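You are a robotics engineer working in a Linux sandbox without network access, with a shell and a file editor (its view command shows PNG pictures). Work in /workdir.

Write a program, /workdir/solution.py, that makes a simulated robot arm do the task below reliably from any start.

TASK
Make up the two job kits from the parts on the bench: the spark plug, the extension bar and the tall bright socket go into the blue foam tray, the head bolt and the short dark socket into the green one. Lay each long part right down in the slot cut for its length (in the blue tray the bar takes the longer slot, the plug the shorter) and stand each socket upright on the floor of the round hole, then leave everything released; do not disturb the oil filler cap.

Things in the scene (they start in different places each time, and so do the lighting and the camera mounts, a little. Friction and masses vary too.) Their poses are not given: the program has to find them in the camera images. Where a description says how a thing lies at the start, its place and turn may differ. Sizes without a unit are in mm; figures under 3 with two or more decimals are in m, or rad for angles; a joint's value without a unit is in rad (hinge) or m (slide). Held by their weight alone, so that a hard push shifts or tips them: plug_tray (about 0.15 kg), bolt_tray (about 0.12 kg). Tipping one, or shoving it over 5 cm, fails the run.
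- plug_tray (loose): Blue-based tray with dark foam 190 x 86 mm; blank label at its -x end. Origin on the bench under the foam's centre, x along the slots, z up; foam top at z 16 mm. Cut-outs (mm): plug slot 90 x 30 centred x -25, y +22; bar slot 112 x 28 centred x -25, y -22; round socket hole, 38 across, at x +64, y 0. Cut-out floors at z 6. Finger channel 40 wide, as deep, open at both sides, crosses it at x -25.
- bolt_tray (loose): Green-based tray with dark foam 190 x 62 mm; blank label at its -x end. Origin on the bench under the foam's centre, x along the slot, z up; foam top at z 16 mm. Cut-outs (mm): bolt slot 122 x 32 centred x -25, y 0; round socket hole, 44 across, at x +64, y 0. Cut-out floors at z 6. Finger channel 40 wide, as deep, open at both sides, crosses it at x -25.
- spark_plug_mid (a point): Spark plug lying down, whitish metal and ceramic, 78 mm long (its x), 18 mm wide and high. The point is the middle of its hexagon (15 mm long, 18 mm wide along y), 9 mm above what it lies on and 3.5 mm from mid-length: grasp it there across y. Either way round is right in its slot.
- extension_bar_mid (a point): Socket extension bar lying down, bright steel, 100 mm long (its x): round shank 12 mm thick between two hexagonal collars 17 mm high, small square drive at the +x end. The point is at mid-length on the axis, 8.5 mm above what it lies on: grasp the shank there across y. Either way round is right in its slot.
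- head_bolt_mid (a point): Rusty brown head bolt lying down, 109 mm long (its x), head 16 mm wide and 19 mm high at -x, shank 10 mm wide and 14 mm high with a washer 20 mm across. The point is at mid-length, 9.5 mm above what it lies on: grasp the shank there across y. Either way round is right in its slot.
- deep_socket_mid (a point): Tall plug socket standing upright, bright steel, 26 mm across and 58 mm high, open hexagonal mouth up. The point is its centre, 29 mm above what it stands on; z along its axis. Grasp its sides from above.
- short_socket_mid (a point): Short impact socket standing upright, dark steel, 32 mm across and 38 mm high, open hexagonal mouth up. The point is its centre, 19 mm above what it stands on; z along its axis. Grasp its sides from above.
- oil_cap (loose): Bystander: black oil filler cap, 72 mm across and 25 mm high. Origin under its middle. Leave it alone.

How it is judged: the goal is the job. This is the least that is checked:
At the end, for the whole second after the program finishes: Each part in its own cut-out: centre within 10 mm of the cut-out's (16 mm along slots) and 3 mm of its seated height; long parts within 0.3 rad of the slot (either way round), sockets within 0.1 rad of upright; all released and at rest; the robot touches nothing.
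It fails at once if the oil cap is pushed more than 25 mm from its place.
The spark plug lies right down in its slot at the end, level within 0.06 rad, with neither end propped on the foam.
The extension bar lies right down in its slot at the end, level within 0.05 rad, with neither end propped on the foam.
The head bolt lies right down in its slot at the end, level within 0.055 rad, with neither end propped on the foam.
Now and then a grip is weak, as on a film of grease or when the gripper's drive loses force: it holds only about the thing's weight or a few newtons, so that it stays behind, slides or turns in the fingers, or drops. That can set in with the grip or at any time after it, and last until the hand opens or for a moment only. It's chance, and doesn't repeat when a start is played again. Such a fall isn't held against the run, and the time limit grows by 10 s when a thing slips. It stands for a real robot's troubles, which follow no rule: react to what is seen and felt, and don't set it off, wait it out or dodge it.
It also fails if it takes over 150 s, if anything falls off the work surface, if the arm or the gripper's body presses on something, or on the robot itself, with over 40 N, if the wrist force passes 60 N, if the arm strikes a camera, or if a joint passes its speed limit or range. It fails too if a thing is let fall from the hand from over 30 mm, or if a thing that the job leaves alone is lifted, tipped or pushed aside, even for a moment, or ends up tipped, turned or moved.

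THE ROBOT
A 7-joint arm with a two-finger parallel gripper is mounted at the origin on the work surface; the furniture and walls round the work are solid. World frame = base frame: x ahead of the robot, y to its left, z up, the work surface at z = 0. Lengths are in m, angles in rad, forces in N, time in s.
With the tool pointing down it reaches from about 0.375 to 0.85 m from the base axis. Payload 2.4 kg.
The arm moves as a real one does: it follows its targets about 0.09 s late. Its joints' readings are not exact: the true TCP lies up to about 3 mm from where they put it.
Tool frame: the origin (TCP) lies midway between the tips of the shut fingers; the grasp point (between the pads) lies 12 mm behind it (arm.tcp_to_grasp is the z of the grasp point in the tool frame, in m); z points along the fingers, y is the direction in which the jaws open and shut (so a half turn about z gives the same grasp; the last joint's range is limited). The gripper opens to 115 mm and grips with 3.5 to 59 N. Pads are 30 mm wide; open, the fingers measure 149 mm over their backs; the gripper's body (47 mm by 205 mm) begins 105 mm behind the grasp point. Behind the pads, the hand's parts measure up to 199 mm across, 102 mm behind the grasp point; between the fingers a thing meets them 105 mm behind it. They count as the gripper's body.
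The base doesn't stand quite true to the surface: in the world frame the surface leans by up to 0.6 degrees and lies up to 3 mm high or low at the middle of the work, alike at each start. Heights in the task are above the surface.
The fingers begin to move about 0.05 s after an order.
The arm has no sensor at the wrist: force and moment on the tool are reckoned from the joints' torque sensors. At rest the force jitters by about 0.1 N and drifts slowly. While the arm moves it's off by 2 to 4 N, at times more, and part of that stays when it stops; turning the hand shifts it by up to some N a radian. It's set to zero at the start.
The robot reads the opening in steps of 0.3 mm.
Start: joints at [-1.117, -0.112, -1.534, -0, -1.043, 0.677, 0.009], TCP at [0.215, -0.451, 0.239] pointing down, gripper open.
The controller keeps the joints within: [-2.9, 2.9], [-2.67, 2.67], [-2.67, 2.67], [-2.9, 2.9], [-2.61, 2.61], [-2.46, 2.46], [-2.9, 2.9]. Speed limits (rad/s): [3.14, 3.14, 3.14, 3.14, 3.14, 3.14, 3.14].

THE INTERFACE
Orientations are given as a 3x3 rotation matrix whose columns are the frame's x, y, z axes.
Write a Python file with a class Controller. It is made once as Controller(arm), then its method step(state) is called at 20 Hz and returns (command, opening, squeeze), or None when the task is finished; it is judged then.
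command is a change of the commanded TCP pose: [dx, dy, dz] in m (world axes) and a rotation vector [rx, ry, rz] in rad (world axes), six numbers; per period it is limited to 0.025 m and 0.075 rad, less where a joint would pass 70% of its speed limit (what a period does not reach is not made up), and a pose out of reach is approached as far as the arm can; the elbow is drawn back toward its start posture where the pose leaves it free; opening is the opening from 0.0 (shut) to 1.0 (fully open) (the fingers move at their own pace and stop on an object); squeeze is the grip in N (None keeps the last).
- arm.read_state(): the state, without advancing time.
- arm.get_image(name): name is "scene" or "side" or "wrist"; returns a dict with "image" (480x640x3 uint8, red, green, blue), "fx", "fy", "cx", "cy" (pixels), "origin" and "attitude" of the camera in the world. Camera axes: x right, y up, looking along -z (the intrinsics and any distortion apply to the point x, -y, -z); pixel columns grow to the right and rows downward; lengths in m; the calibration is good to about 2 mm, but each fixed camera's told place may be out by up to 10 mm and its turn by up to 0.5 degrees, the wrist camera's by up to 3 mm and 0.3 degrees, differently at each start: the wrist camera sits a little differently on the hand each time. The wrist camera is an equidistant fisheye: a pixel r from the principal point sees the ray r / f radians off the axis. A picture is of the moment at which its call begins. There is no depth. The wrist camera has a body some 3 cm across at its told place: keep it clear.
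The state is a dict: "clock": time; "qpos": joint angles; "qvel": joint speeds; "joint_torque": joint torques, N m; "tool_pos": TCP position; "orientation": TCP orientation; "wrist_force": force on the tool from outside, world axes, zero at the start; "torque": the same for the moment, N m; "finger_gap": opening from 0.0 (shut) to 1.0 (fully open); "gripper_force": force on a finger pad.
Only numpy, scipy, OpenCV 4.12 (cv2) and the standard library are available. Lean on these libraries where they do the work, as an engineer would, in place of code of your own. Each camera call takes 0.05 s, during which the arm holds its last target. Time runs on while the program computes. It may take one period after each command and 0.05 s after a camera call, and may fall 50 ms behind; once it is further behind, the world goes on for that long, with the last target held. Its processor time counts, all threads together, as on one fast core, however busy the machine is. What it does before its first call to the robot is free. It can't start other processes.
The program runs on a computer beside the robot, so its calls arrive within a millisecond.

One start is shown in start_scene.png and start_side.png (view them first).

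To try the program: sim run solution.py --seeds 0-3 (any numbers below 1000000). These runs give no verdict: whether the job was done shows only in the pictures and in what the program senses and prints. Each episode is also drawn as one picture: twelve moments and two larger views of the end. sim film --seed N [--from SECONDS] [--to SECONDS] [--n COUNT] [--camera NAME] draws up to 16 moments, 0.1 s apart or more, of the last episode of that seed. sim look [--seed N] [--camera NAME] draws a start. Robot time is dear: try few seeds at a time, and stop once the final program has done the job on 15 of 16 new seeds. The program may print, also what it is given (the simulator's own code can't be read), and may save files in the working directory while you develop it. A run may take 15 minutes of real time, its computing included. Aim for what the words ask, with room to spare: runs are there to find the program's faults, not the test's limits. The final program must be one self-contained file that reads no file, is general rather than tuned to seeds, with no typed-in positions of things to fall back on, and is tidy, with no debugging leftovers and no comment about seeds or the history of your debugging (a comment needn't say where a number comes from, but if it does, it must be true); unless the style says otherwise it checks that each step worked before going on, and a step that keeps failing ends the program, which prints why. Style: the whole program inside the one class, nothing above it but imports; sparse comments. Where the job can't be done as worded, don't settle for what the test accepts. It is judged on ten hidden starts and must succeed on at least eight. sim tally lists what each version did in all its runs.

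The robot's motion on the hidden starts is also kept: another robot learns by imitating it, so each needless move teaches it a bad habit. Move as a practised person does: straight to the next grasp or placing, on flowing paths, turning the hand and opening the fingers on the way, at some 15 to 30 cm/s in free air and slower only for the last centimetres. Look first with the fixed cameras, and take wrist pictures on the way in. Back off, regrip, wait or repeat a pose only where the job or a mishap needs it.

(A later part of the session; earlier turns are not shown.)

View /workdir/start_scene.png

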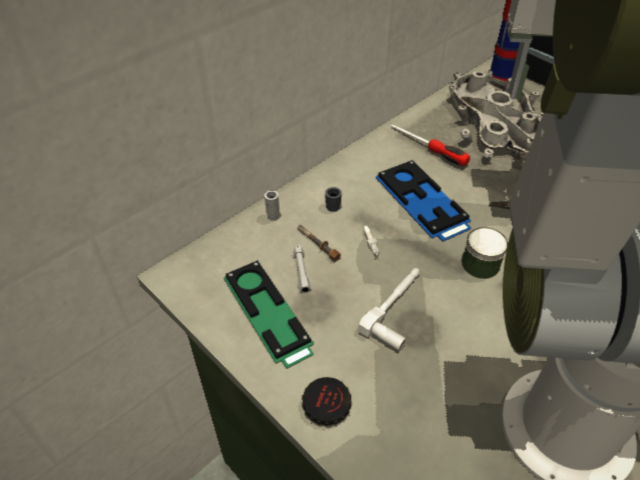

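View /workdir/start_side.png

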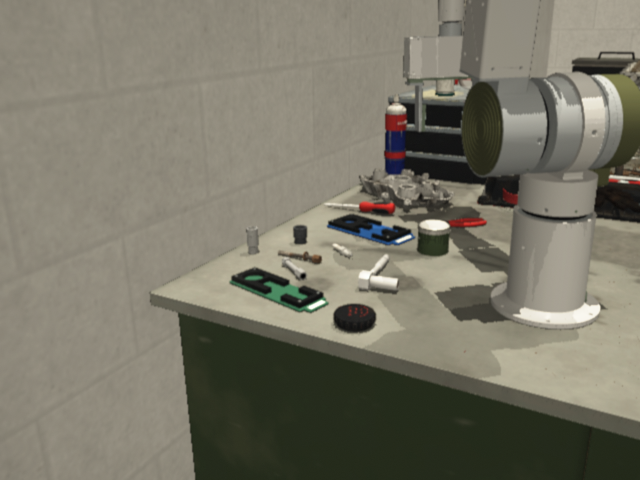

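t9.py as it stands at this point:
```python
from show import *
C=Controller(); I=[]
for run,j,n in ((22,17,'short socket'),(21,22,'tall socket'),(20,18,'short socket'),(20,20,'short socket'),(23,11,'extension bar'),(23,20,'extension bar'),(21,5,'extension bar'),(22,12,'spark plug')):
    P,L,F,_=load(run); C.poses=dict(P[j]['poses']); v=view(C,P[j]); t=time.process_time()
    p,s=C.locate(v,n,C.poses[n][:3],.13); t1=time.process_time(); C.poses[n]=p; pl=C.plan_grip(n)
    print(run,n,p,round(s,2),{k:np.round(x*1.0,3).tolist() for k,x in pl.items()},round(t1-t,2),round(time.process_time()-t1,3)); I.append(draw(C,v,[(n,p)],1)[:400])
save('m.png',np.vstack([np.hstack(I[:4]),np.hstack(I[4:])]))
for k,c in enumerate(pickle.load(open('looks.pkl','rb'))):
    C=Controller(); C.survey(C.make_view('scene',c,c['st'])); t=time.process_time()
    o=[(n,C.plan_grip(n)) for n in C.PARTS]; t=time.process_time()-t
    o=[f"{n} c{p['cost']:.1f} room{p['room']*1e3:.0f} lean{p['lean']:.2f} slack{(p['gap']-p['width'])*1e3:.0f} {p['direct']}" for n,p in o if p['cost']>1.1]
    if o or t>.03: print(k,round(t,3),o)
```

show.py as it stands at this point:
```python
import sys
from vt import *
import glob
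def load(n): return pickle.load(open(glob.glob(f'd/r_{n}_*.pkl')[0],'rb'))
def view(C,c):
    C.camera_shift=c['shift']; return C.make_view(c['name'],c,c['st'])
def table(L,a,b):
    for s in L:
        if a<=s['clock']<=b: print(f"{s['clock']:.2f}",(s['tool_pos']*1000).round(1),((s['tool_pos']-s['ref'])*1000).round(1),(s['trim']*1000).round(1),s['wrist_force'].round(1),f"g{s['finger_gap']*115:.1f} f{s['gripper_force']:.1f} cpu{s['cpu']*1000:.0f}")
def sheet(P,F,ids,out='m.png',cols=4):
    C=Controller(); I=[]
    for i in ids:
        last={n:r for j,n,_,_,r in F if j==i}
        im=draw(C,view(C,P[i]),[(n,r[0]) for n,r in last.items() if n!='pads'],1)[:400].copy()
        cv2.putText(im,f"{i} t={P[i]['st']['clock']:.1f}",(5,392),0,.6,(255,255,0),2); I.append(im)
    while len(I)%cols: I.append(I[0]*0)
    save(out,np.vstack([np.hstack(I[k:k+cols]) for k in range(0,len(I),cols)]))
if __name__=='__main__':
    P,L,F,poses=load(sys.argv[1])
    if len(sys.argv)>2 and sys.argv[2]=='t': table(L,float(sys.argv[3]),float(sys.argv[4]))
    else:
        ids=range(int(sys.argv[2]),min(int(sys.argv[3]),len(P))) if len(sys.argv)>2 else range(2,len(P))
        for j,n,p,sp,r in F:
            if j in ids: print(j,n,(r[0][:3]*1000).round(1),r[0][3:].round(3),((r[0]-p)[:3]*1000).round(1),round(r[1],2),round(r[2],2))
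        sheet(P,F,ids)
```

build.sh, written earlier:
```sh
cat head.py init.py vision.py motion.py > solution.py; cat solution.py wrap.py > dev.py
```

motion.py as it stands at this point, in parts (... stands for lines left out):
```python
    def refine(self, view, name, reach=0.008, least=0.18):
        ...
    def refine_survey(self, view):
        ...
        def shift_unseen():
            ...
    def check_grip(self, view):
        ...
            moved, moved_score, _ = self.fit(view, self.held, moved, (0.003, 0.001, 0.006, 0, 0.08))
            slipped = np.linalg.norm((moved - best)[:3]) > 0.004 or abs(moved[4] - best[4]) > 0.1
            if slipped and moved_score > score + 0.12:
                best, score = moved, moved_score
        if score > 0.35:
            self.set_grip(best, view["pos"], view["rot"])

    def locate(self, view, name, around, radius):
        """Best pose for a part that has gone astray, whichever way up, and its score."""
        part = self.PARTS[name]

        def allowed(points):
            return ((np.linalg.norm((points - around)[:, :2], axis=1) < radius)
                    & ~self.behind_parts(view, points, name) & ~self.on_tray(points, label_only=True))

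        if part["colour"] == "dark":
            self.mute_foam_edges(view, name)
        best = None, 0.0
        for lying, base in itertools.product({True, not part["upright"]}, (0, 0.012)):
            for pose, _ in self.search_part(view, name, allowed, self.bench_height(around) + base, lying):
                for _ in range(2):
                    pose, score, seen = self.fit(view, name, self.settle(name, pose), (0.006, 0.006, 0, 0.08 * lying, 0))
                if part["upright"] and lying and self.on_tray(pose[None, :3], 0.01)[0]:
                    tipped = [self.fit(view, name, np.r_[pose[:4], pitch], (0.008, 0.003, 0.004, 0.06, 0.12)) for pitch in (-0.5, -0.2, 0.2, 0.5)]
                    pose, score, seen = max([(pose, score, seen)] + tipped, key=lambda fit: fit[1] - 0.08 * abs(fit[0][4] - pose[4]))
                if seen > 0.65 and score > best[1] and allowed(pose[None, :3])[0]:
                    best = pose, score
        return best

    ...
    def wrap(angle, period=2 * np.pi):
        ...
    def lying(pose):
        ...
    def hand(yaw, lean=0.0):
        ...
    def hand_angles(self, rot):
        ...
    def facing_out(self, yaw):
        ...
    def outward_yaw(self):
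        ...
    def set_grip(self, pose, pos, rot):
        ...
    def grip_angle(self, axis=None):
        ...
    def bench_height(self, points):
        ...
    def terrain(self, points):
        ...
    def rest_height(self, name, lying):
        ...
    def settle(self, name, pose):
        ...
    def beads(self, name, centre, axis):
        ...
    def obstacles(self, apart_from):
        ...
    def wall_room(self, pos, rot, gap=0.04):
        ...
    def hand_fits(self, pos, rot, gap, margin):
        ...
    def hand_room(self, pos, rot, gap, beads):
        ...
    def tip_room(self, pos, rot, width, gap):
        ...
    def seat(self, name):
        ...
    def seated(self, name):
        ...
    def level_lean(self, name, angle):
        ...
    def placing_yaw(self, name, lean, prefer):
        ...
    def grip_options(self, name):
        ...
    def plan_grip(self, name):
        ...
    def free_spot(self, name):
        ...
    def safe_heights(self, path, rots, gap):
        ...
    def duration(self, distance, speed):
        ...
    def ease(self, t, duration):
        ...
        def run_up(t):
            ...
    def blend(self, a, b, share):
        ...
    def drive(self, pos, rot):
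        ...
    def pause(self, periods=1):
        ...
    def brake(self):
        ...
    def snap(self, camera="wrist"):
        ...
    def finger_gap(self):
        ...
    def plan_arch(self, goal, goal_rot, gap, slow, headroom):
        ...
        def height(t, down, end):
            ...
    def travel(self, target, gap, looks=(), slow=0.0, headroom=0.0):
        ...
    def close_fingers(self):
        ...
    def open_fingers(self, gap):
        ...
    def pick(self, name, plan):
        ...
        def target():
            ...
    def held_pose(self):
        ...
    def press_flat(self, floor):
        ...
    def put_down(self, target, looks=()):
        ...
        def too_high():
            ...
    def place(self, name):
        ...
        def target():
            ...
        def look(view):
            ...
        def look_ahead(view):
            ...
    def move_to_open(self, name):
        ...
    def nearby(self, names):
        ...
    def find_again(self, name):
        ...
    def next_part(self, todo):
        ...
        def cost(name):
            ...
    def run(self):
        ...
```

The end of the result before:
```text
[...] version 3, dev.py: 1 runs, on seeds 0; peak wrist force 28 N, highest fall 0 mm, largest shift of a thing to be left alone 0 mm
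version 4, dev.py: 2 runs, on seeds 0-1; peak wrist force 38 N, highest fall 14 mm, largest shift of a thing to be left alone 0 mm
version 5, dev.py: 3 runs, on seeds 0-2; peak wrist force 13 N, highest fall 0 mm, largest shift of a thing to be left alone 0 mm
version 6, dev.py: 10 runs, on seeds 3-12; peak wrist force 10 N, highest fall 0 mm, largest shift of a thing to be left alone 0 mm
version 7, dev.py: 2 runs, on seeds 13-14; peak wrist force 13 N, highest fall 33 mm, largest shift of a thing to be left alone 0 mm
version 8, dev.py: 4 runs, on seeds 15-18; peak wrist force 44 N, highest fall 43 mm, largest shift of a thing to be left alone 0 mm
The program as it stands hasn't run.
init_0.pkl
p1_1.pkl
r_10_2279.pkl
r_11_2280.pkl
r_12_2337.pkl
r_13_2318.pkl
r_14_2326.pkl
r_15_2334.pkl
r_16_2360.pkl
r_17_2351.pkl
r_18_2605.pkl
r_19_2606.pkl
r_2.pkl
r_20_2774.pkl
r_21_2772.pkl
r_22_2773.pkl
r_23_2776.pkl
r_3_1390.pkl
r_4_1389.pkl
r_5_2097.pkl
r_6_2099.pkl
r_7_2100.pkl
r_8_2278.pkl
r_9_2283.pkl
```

```bash
cd /workdir && sed -n 260,360p motion.py
```

```text
                total = (cost + 400 * max(0.007 - room, 0) + 400 * max(0.3 * part["width"] - bite, 0)
                         + 20 * (bite < 0.001) + 10 * (room < -0.002) + 50 * (0.024 - slack))
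                if not best or total < best["cost"]:
                    best = dict(cost=total, yaw=yaw, lean=lean, width=width, gap=gap, room=room,
                                direct=direct, offset=lifted @ self.turn(yaw))
        if not best:
            raise RuntimeError(f"the {name} lies where the hand does not fit")
        return best

    def free_spot(self, name):
        """The nearest clear place on the bench between the trays."""
        blue, green = self.poses["blue"][:3], self.poses["green"][:3]
        spots = np.array([blue + share * (green - blue) + out * self.OUT
                          for share in np.linspace(0.25, 0.75, 11) for out in (0, 0.02, 0.04)])
        room = np.linalg.norm(spots[:, None, :2] - self.obstacles(name)[:, :2], axis=2).min(axis=1)
        cost = 0.2 * np.linalg.norm(spots - self.pos, axis=1) - np.minimum(room, 0.1) + self.on_tray(spots, 0.08)
        return spots[np.argmin(cost)]

    def safe_heights(self, path, rots, gap):
        """Lowest TCP heights along a path at which the hand and its load pass over everything."""
        reach, below = max(0.05, gap / 2 + 0.025), 0.003 + 0.015 * max(abs(rot[2, 0]) for rot in rots)
        if self.held:
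            load = self.beads(self.held, self.grip_centre, self.grip_axis)
            reach = max(reach, self.PARTS[self.held]["half"] + 0.008)
            below = max(below, *(np.max(0.6 * load[:, 3] - load[:, :3] @ rot[2]) + 0.003 for rot in rots))
        beads = self.obstacles(self.held)
        near = np.linalg.norm(path[:, None, :2] - beads[:, :2], axis=2) < reach + beads[:, 3]
        tops = np.max(np.where(near, beads[:, 2] + 0.7 * beads[:, 3], -1), axis=1)
        ground = self.bench_height(path) + self.FOAM * self.on_tray(path, reach)
        return np.maximum(tops, ground) + below + self.sag + 0.008

    # ------------------------------------------------------------------ motion

    def duration(self, distance, speed):
        steady = abs(distance) / speed
        return max(steady + self.RAMP if steady > self.RAMP else 2 * np.sqrt(steady * self.RAMP), 0.2)

    def ease(self, t, duration):
        """Share of a move done at time t, with cosine ramps up to a steady speed and down again."""
        ramp = min(self.RAMP, duration / 2)

        def run_up(t):
            u = np.clip(t, 0, ramp)
            return u / 2 - ramp / (2 * np.pi) * np.sin(np.pi * u / ramp) + np.maximum(t - ramp, 0)

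        return (run_up(t) - run_up(t - duration + ramp)) / (duration - ramp)

    def blend(self, a, b, share):
        a, b = np.array(self.hand_angles(a)), np.array(self.hand_angles(b))
        return self.hand(*(a + share * (b - a)))

    def drive(self, pos, rot):
        """Commands one period's move toward a pose, never into the wall."""
        move = pos - self.OUT * max(0.005 - self.wall_room(pos, rot), 0) - self.pos
        spin = Rotation.from_matrix(rot @ self.rot.T).as_rotvec()
        move *= min(1, 0.0245 / (np.linalg.norm(move) + 1e-9))
        spin *= min(1, 0.073 / (np.linalg.norm(spin) + 1e-9))
        self.pos, self.velocity = self.pos + move, move / self.PERIOD
        self.rot = Rotation.from_rotvec(spin).as_matrix() @ self.rot
        yield np.r_[move, spin], self.gap / self.OPENING, self.squeeze
        if self.jobs:
            self.jobs.pop(0)()

    def pause(self, periods=1):
        for _ in range(periods):
            yield from self.drive(self.pos, self.rot)

    def brake(self):
        """Stops smoothly across, but at once on the way down."""
        if self.velocity[2] < 0:
            yield from self.drive(np.r_[self.pos[:2], self.state["tool_pos"][2]], self.rot)
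            self.velocity = np.zeros(3)
        while np.linalg.norm(self.velocity) > 0.02:
            yield from self.drive(self.pos + 0.65 * self.PERIOD * self.velocity, self.rot)

    def snap(self, camera="wrist"):
        state = self.arm.read_state()
        return self.make_view(camera, self.arm.get_image(camera), state)

    def finger_gap(self):
        return self.state["finger_gap"] * self.OPENING

    def plan_arch(self, goal, goal_rot, gap, slow, headroom):
        """Timing of a rise, a crossing and a descent that overlap as far as the things on the way allow.

        Returns progress(t), which gives the share of the crossing and the height above a goal,
        and the times at which the crossing and the whole move end.
        """
        start, shares = self.pos, np.linspace(0, 1, 41)
        length = np.linalg.norm((goal - start)[:2])
        angle = np.linalg.norm(np.subtract(self.hand_angles(goal_rot), self.hand_angles(self.rot)))
        rots = [self.blend(self.rot, goal_rot, share) for share in (0, 0.5, 1)]
        floor = self.safe_heights(start + shares[:, None] * (goal - start), rots, max(gap, self.finger_gap()))
        sweep = length + 0.05 * angle
        top = max((floor.max() + 0.004) * (sweep > 0.002), start[2], goal[2] + headroom)
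        lift_off = min(top - start[2], 0.005) * (np.linalg.norm(self.velocity) < 0.02)
        rise = 0.17 * (lift_off > 0) + self.duration(top - start[2] - lift_off, self.SPEED)
        over = max(self.duration(length, self.SPEED), self.duration(angle, self.TURN_RATE))
        if not self.held:
            over = max(over, 0.3 + abs(gap - self.finger_gap()) / self.FINGER_SPEED)
        fall = max(self.duration(top - goal[2] - slow, 0.8 * self.SPEED), over * (top - goal[2] > 0.15))
```

```bash
cd /workdir && python3 - <<'E'
s=open('motion.py').read()
old=s[s.index("                    tipped = [self.fit(view, name, np.r_[pose[:4], pitch]"):s.index("                if seen > 0.65 and score > best[1]")]
new='''                    pose, score, seen = max([(pose, score - 0.01, seen), *self.tipped_fits(view, name, pose)],
                                            key=lambda fit: fit[1])
'''
new='''                    fits = [(pose, score, seen), *self.tipped_fits(view, name, pose)]
                    pose, score, seen = max(fits, key=lambda fit: fit[1] - 0.08 * abs(fit[0][4] - pose[4]))
'''
s=s.replace(old,new)
s=s.replace('''    def locate(self, view''','''    def tipped_fits(self, view, name, pose):
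        """Fits of a fallen socket with one end down on the floor of a cut-out."""
        part, floor = self.PARTS[name], self.bench_height(pose[:3]) + self.FLOOR
        for pitch in (-0.5, -0.2, 0.2, 0.5):
            z = floor + part["width"] / 2 * np.cos(pitch) + part["half"] * abs(np.sin(pitch))
            yield self.fit(view, name, np.r_[pose[:2], z, pose[3], pitch], (0.008, 0.003, 0, 0.06, 0.12))

    def locate(self, view''')
open('motion.py','w').write(s)
E
sh build.sh; python3 t9.py
```

View /workdir/m.png

```text
22 short socket [ 0.5382 -0.312   0.0149  4.7322  0.    ] 0.59 {'cost': 5.64, 'yaw': 0.02, 'lean': 0.2, 'width': 0.038, 'gap': 0.046, 'room': 0.039, 'direct': 0.0, 'offset': [0.006, 0.0, -0.005]} 0.56 0.019
21 tall socket [ 0.5522 -0.2922  0.0132  4.5109  0.    ] 0.59 {'cost': 4.75, 'yaw': -0.201, 'lean': 0.25, 'width': 0.058, 'gap': 0.082, 'room': 0.032, 'direct': 0.0, 'offset': [0.001, -0.0, -0.005]} 0.45 0.003
20 short socket [ 0.4106 -0.3777  0.0228  3.0339  0.    ] 0.38 {'cost': 3.08, 'yaw': -0.108, 'lean': 0.75, 'width': 0.032, 'gap': 0.056, 'room': 0.025, 'direct': 1.0, 'offset': [0.002, -0.0, 0.007]} 0.58 0.004
20 short socket [ 0.4105 -0.3789  0.0228  3.0123  0.    ] 0.38 {'cost': 3.073, 'yaw': -0.129, 'lean': 0.75, 'width': 0.032, 'gap': 0.056, 'room': 0.018, 'direct': 1.0, 'offset': [0.002, -0.0, 0.007]} 0.58 0.004
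23 extension bar [ 0.4209 -0.1893  0.009   5.7959  0.    ] 0.65 {'cost': 0.24, 'yaw': -0.487, 'lean': 0.0, 'width': 0.012, 'gap': 0.036, 'room': 0.069, 'direct': 1.0, 'offset': [0.004, 0.0, -0.005]} 0.3 0.003
23 extension bar [ 0.4207 -0.1883  0.0088  5.7955  0.    ] 0.65 {'cost': 4.0, 'yaw': 1.083, 'lean': 0.0, 'width': 0.1, 'gap': 0.115, 'room': 0.007, 'direct': 0.0, 'offset': [0.0, 0.0, -0.005]} 0.28 0.029
21 extension bar [ 0.4199 -0.3347  0.0222  5.8345 -0.1587] 0.76 {'cost': 0.234, 'yaw': -0.449, 'lean': -0.109, 'width': 0.012, 'gap': 0.036, 'room': 0.125, 'direct': 1.0, 'offset': [-0.0, -0.0, -0.003]} 0.42 0.002
22 spark plug [ 0.4772 -0.0239  0.0084  5.5969  0.    ] 0.4 {'cost': 4.0, 'yaw': 0.884, 'lean': 0.0, 'width': 0.078, 'gap': 0.102, 'room': 0.015, 'direct': 0.0, 'offset': [0.0, -0.0, -0.005]} 0.26 0.038
15 0.068 ['spark plug c2.6 room3 lean0.00 slack8 True', 'head bolt c1.5 room5 lean0.00 slack8 True']
32 0.033 ['extension bar c4.0 room110 lean0.00 slack15 False']
35 0.017 ['tall socket c1.5 room7 lean0.35 slack17 True']
38 0.05 ['spark plug c1.4 room6 lean0.00 slack8 True', 'head bolt c1.4 room6 lean0.00 slack8 True']
```

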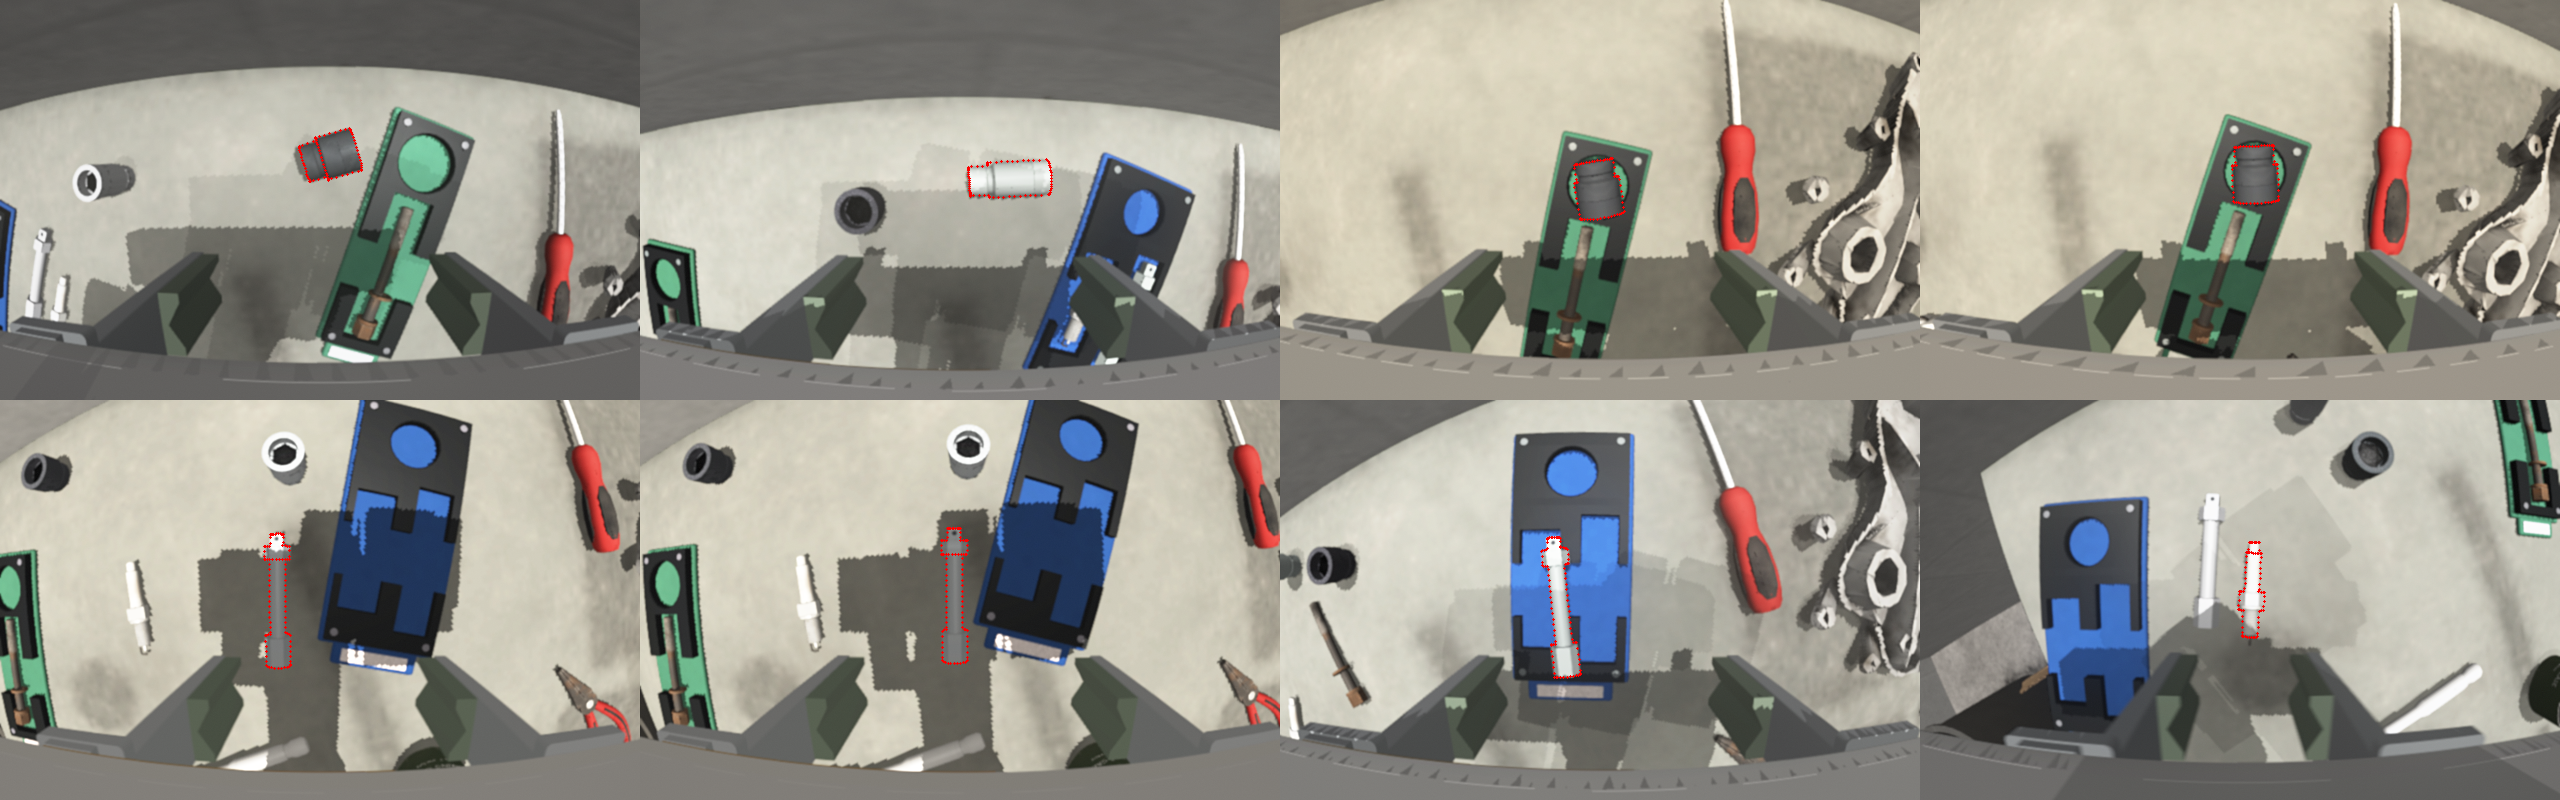

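```bash
cd /workdir && echo '{}' > inject.txt && sim run dev.py --seeds 32 && sim run dev.py --seeds 15; ls -t | head
```

```text
seed 32: ran (10.73 s, 1.03 s of it while the program computed)
  peaks (forces smoothed over 0.04 s; joint_speed as a share of its limit): {'wrist_N': 7.0, 'joint_speed': 0.28}
  printed:
    The extension bar had to be moved into the open.
    Stopping: the extension bar cannot be found again.
    0.0 PLAN extension bar cost=4.0 yaw=0.941 lean=0.0 width=0.1 gap=0.115 room=0.112 direct=0.0 offset=[ 0. -0.  0.]
    6.0 extension bar touched err [ 0.  -1.   1.4] lean 0.00
    6.1 FIND extension bar from [ 0.457 -0.251  0.008 -0.613  0.   ]
    r_24_3036.pkl shift [0.7 0.1 2.1] z [-1.0, 0.0] weak [] 0
seed 32 drawn, picture: /workdir/pics/film_25_32.png
1 run
seed 15: ran (27.2 s, 0.5 s of it while the program computed)
  peaks (forces smoothed over 0.04 s; joint_speed as a share of its limit): {'wrist_N': 7.98, 'joint_speed': 0.34}
  printed:
    Both kits are made up.
    0.0 PLAN head bolt cost=1.789 yaw=-0.495 lean=0.0 width=0.01 gap=0.018 room=0.005 direct=1.0 offset=[ 0.001 -0.    -0.006]
    5.0 head bolt None err [ 0.8 -0.1 -0.1] lean 0.00 | seated True [ 0.1 -0.9] sc 0.47
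    10.1 spark plug touched err [0.3 0.6 0.3] lean 0.00 | seated True [1.  1.9] sc 0.54
    14.2 extension bar touched err [0.9 0.1 2. ] lean 0.00 | seated True [-0.7  1.2] sc 0.76
    19.6 short socket touched err [ 2.2 -0.9  1.9] lean 0.25 | seated True [ 2.3 -0.3] sc 0.81
    24.8 tall socket touched err [ 1.2 -0.   0.9] lean 0.15 | seated True [1.1 0.2] sc 0.71
    r_25_3055.pkl shift [ 0.7 -2.1  2.9] z [0.7, -3.0] weak [] 0
seed 15 drawn, picture: /workdir/pics/film_26_15.png
1 run
pics
d
inject.txt
m.png
dev.py
solution.py
motion.py
wrap.py
t9.py
vision.py
```

```bash
cd /workdir && python3 show.py 24 0 12
```

View /workdir/m.png

View /workdir/pics/film_25_32.png

```text
1 pads [ 0.2 -0.7  2.1] [0. 0.] [ 0.2 -0.7  2.1] 0.54 1.0
0 blue [ 388.6 -370.3    0. ] [5.697 0.   ] [-0.6  0.4  0. ] 0.76 1.0
0 blue [ 350.3 -345.8    0. ] [2.577 0.   ] [0.2 0.8 0. ] 0.45 1.0
0 green [479.7  32.6   0. ] [5.813 0.   ] [-0.2  1.4  0. ] 0.73 1.0
0 green [434.7  54.4   0. ] [2.687 0.   ] [-6.3 -0.8  0. ] 0.53 1.0
0 tall socket [ 572.7 -234.9   29. ] [0.    1.571] [0.7 1.1 0. ] 0.59 1.0
0 tall socket [ 563.4 -219.4   29. ] [0.    1.571] [3.4 1.6 0. ] 0.22 1.0
0 tall socket [ 239.5 -284.6   29. ] [0.    1.571] [ 0.5 -0.6  0. ] 0.08 1.0
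0 tall socket [ 334.4 -258.2   29. ] [0.    1.571] [-0.6 -4.2  0. ] 0.1 1.0
0 tall socket [ 394.2 -300.9   29. ] [0.    1.571] [ 5.2 -4.9  0. ] 0.07 1.0
0 tall socket [ 238.2 -281.4   29. ] [0.    1.571] [ 2.2 -9.4  0. ] 0.07 1.0
0 short socket [ 607.6 -106.3   19. ] [0.    1.571] [-0.4  0.7  0. ] 0.66 1.0
0 short socket [ 464.6 -367.6   19. ] [0.    1.571] [ 0.6 -2.6  0. ] 0.18 1.0
0 short socket [ 616.9 -118.6   19. ] [0.    1.571] [-3.1  9.4  0. ] 0.18 1.0
0 short socket [ 332.3 -257.4   19. ] [0.    1.571] [ 0.3 -9.4  0. ] 0.16 1.0
0 short socket [ 634.  -137.1   19. ] [0.    1.571] [-1.  -3.1  0. ] 0.13 1.0
0 short socket [ 326.4 -256.4   19. ] [0.    1.571] [ 9.4 -8.4  0. ] 0.11 1.0
0 head bolt [ 421.3 -138.6    9.5] [5.897 0.   ] [-0.7 -1.6  0. ] 0.69 1.0
0 head bolt [ 419.6 -136.9    9.5] [2.778 0.   ] [-2.4  3.1  0. ] 0.48 1.0
0 head bolt [ 389.  -126.3    9.5] [2.827 0.   ] [-0.   4.7  0. ] 0.31 1.0
0 head bolt [ 369.8 -109.9    9.5] [5.56 0.  ] [-1.2  0.1  0. ] 0.13 1.0
0 head bolt [ 419.1 -142.9    9.5] [5.718 0.   ] [6.1 3.1 0. ] 0.22 1.0
0 head bolt [ 360.5 -111.8    9.5] [2.702 0.   ] [-7.5 -1.8  0. ] 0.2 1.0
0 extension bar [ 365.4 -278.9    8.5] [5.654 0.   ] [0.4 2.1 0. ] 0.67 1.0
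0 extension bar [ 364.4 -277.9    8.5] [2.483 0.   ] [-0.6  0.1  0. ] 0.62 1.0
0 extension bar [ 338.9 -268.4    8.5] [5.843 0.   ] [9.9 0.6 0. ] 0.28 1.0
0 extension bar [ 242.7 -318.6    8.5] [6.14 0.  ] [-2.3 -1.6  0. ] 0.16 1.0
0 extension bar [ 373.1 -269.9    8.5] [5.318 0.   ] [-0.9  2.1  0. ] 0.2 1.0
0 extension bar [ 338.1 -256.2    8.5] [5.586 0.   ] [ 0.1 -5.2  0. ] 0.28 1.0
0 spark plug [510.9 -68.3   9. ] [5.739 0.   ] [-1.1 -0.3  0. ] 0.62 1.0
0 spark plug [514.1 -70.3   9. ] [2.587 0.   ] [-0.9  0.7  0. ] 0.55 1.0
0 spark plug [ 225.8 -271.6    9. ] [2.423 0.   ] [-1.2  0.4  0. ] 0.34 1.0
0 spark plug [ 238.1 -279.5    9. ] [1.804 0.   ] [-0.9  1.5  0. ] 0.29 1.0
0 spark plug [ 267.  -333.4    9. ] [3.59 0.  ] [-2.   1.6  0. ] 0.27 1.0
0 spark plug [ 273.  -329.4    9. ] [0.58 0.  ] [ 1.  -0.4  0. ] 0.21 1.0
2 blue [ 390.6 -360.1    0. ] [5.714 0.   ] [ 2.1 10.2  0. ] 0.7 1.0
2 blue [ 390.6 -360.4   -1. ] [5.715 0.   ] [-0.1 -0.3 -1. ] 0.7 1.0
2 green [479.7  32.6   0. ] [5.813 0.   ] [0. 0. 0.] 0.0 0.11
2 tall socket [ 572.7 -234.9   28.4] [0.    1.571] [0. 0. 0.] 0.0 0.0
2 short socket [ 607.6 -106.3   18.7] [0.    1.571] [0. 0. 0.] 0.0 0.0
2 head bolt [ 421.9 -132.4    9.1] [5.915 0.   ] [0.6 6.2 0. ] 0.61 0.87
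2 extension bar [ 365.  -266.9    7.7] [5.692 0.   ] [-0.4 12.   0. ] 0.23 1.0
2 spark plug [510.9 -68.3   8.8] [5.739 0.   ] [0. 0. 0.] 0.0 0.0
3 extension bar [ 364.6 -266.8    7.7] [5.67 0.  ] [-2.1  4.   0. ] 0.19 1.0
4 blue [ 388.1 -361.8   -1. ] [5.712 0.   ] [-2.5 -1.4  0. ] 0.8 0.36
4 extension bar [ 395.7 -273.9    7.8] [5.075 0.   ] [ 0.7 -1.9  0. ] 0.15 0.88
4 extension bar [ 384.7 -237.3    7.8] [4.983 0.   ] [ 4.7 -7.3  0. ] 0.17 1.0
4 extension bar [ 396.2 -272.     7.8] [1.847 0.   ] [-1.8 -0.   0. ] 0.16 0.92
4 extension bar [ 380.8 -235.     7.8] [1.933 0.   ] [-2.2 -5.   0. ] 0.13 1.0
4 extension bar [ 387.7 -248.1    7.8] [5.119 0.   ] [ 1.7 -6.1  0. ] 0.16 1.0
4 extension bar [ 402.5 -307.5    7.8] [5.533 0.   ] [1.5 0.5 0. ] 0.12 0.61
4 extension bar [ 384.7 -237.3    7.9] [4.979 0.   ] [0. 0. 0.] 0.17 1.0
4 extension bar [ 384.7 -237.3    7.9] [4.979 0.   ] [0. 0. 0.] 0.17 1.0
4 extension bar [ 397.4 -272.7   10.7] [ 1.859 -0.06 ] [ 1.1 -0.7  0. ] 0.18 1.0
4 extension bar [ 396.1 -269.8    7.8] [1.865 0.   ] [-1.3  3.   0. ] 0.15 1.0
4 extension bar [ 385.1 -242.     7.9] [5.128 0.   ] [-2.6  6.1  0. ] 0.16 1.0
4 extension bar [ 385.5 -242.7    7.9] [5.128 0.   ] [ 0.3 -0.7  0. ] 0.16 1.0
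4 extension bar [ 395.9 -274.3    7.8] [5.074 0.   ] [ 0.2 -0.4  0. ] 0.15 0.88
4 extension bar [ 395.5 -273.3    7.8] [5.074 0.   ] [-0.4  1.1  0. ] 0.16 0.88
4 extension bar [ 378.8 -229.2    7.9] [1.933 0.   ] [-2.1  5.7  0. ] 0.13 0.88
4 extension bar [ 380.9 -234.9    7.9] [1.932 0.   ] [ 2.1 -5.7  0. ] 0.13 1.0
4 extension bar [ 403.8 -304.3   15.8] [5.595 0.159] [1.3 3.1 0. ] 0.12 0.61
4 extension bar [ 401.9 -307.9    7.7] [5.508 0.   ] [-1.9 -3.5  0. ] 0.11 0.59
4 extension bar [ 399.7 -268.9   19.8] [4.998 0.   ] [1.7 0.1 0. ] 0.16 0.88
4 extension bar [ 399.4 -269.1   19.8] [1.959 0.   ] [-1.6 -0.1  0. ] 0.19 1.0
4 extension bar [ 388.1 -236.6   19.8] [1.974 0.   ] [ 2.1 -6.6  0. ] 0.13 1.0
4 extension bar [ 403.9 -302.    19.8] [5.532 0.   ] [-0.1 -0.   0. ] 0.1 0.6
4 extension bar [ 389.6 -241.2   19.8] [5.117 0.   ] [ 3.6 -8.2  0. ] 0.17 1.0
4 extension bar [ 404.5 -283.    19.8] [4.992 0.   ] [ 3.5 -2.   0. ] 0.16 0.71
4 extension bar [ 397.2 -277.1    7.8] [1.957 0.   ] [-2.2 -7.9  0. ] 0.16 0.89
4 extension bar [ 396.1 -269.9    7.8] [1.863 0.   ] [-1.1  7.2  0. ] 0.15 1.0
4 extension bar [ 385.  -241.4    7.9] [5.125 0.   ] [-4.6 -0.3  0. ] 0.16 1.0
4 extension bar [ 385.  -241.4    7.9] [5.125 0.   ] [0. 0. 0.] 0.16 1.0
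4 extension bar [ 402.9 -284.7   15.8] [5.042 0.159] [-1.6 -1.7  0. ] 0.16 0.71
4 extension bar [ 402.9 -284.    15.8] [5.046 0.159] [-0.   0.7  0. ] 0.16 0.71
4 extension bar [ 396.4 -273.7    7.8] [4.996 0.   ] [-3.2 -4.8  0. ] 0.16 0.87
4 extension bar [ 397.2 -266.8   10.7] [5.073 0.06 ] [0.8 6.9 0. ] 0.19 1.0
4 extension bar [ 384.4 -240.7    7.9] [1.985 0.   ] [-3.7 -4.   0. ] 0.14 1.0
4 extension bar [ 384.4 -240.7    7.9] [1.984 0.   ] [ 0.1 -0.   0. ] 0.14 1.0
4 extension bar [ 401.8 -307.8    7.7] [5.508 0.   ] [-2.1 -5.7  0. ] 0.11 0.59
4 extension bar [ 403.9 -304.    16.6] [5.606 0.178] [2.1 3.8 0. ] 0.12 0.63
5 extension bar [ 350.3 -202.8    7.8] [1.846 0.   ] [-5.7 -2.8  0. ] 0.16 1.0
5 extension bar [ 330.1 -145.6    7.8] [5.141 0.   ] [ 1.1 -2.6  0. ] 0.15 1.0
5 extension bar [571.3  20.    7.8] [4.256 0.   ] [2.3 4.  0. ] 0.16 0.59
5 extension bar [ 351.4 -205.     7.8] [4.991 0.   ] [-7.6  4.   0. ] 0.21 1.0
5 extension bar [ 344.1 -177.7    7.8] [5.05 0.  ] [-2.9 -1.7  0. ] 0.18 1.0
5 extension bar [ 349.1 -199.     7.8] [4.986 0.   ] [ 2.1 -2.   0. ] 0.2 1.0
5 extension bar [ 351.4 -205.     8. ] [4.99 0.  ] [-0.  0.  0.] 0.21 1.0
5 extension bar [ 351.4 -205.     8. ] [4.99 0.  ] [0. 0. 0.] 0.21 1.0
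5 extension bar [ 349.2 -199.     8. ] [4.986 0.   ] [0.1 0.  0. ] 0.2 1.0
5 extension bar [ 351.4 -205.     8. ] [4.992 0.   ] [ 2.2 -6.   0. ] 0.21 1.0
5 extension bar [ 344.2 -177.7    8. ] [5.051 0.   ] [0.1 0.1 0. ] 0.18 1.0
5 extension bar [ 344.2 -177.7    8. ] [5.051 0.   ] [0. 0. 0.] 0.18 1.0
5 extension bar [566.6  16.1  24.5] [4.273 0.   ] [-4.8 -3.9  0. ] 0.15 0.59
5 extension bar [566.6  16.   24.5] [4.272 0.   ] [ 0.  -0.1  0. ] 0.15 0.57
5 extension bar [ 350.3 -202.8    8. ] [1.847 0.   ] [0. 0. 0.] 0.16 1.0
5 extension bar [ 350.3 -202.7    8. ] [1.846 0.   ] [-0.  0.  0.] 0.16 1.0
5 extension bar [ 330.2 -145.5    8.1] [5.138 0.   ] [0.1 0.1 0. ] 0.15 1.0
5 extension bar [ 330.2 -145.5    8.1] [5.138 0.   ] [0. 0. 0.] 0.15 1.0
5 extension bar [ 353.5 -198.6   19.8] [1.881 0.   ] [-5.5 -1.6  0. ] 0.16 1.0
5 extension bar [ 329.  -130.5   19.8] [5.123 0.   ] [-0.   0.5  0. ] 0.14 0.88
5 extension bar [ 334.6 -145.7   19.8] [5.128 0.   ] [-0.4  0.3  0. ] 0.14 1.0
5 extension bar [ 333.7 -123.3   19.8] [1.827 0.   ] [-1.3 -1.3  0. ] 0.17 0.8
5 extension bar [ 348.9 -169.5   19.8] [5.108 0.   ] [-1.1  3.5  0. ] 0.18 1.0
5 extension bar [ 354.4 -200.6   19.8] [4.992 0.   ] [-7.6  5.4  0. ] 0.21 1.0
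5 extension bar [ 349.2 -199.     8. ] [4.987 0.   ] [-5.2  1.6  0. ] 0.2 1.0
5 extension bar [ 351.4 -205.     8. ] [4.992 0.   ] [ 2.2 -6.   0. ] 0.21 1.0
5 extension bar [ 344.2 -177.7    8. ] [5.051 0.   ] [-4.7 -8.2  0. ] 0.18 1.0
5 extension bar [ 344.  -177.7    8. ] [5.047 0.   ] [-0.2 -0.1  0. ] 0.18 1.0
5 extension bar [ 329.4 -122.5    8.1] [1.82 0.  ] [-4.3  0.8  0. ] 0.18 0.77
5 extension bar [ 329.2 -122.2    8.1] [1.821 0.   ] [-0.1  0.3  0. ] 0.18 0.81
5 extension bar [ 350.3 -202.8    8. ] [1.846 0.   ] [-3.1 -4.2  0. ] 0.16 1.0
5 extension bar [ 350.4 -202.8    8. ] [1.846 0.   ] [0. 0. 0.] 0.16 1.0
5 extension bar [ 330.2 -145.6    8.1] [5.14 0.  ] [-4.4  0.1  0. ] 0.15 1.0
5 extension bar [ 330.2 -145.6    8.1] [5.139 0.   ] [-0. -0.  0.] 0.15 1.0
5 extension bar [ 326.6 -136.5    8.1] [5.122 0.   ] [-2.4 -6.   0. ] 0.13 1.0
5 extension bar [ 324.2 -129.8    8.1] [5.125 0.   ] [-2.4  6.7  0. ] 0.15 0.88
```

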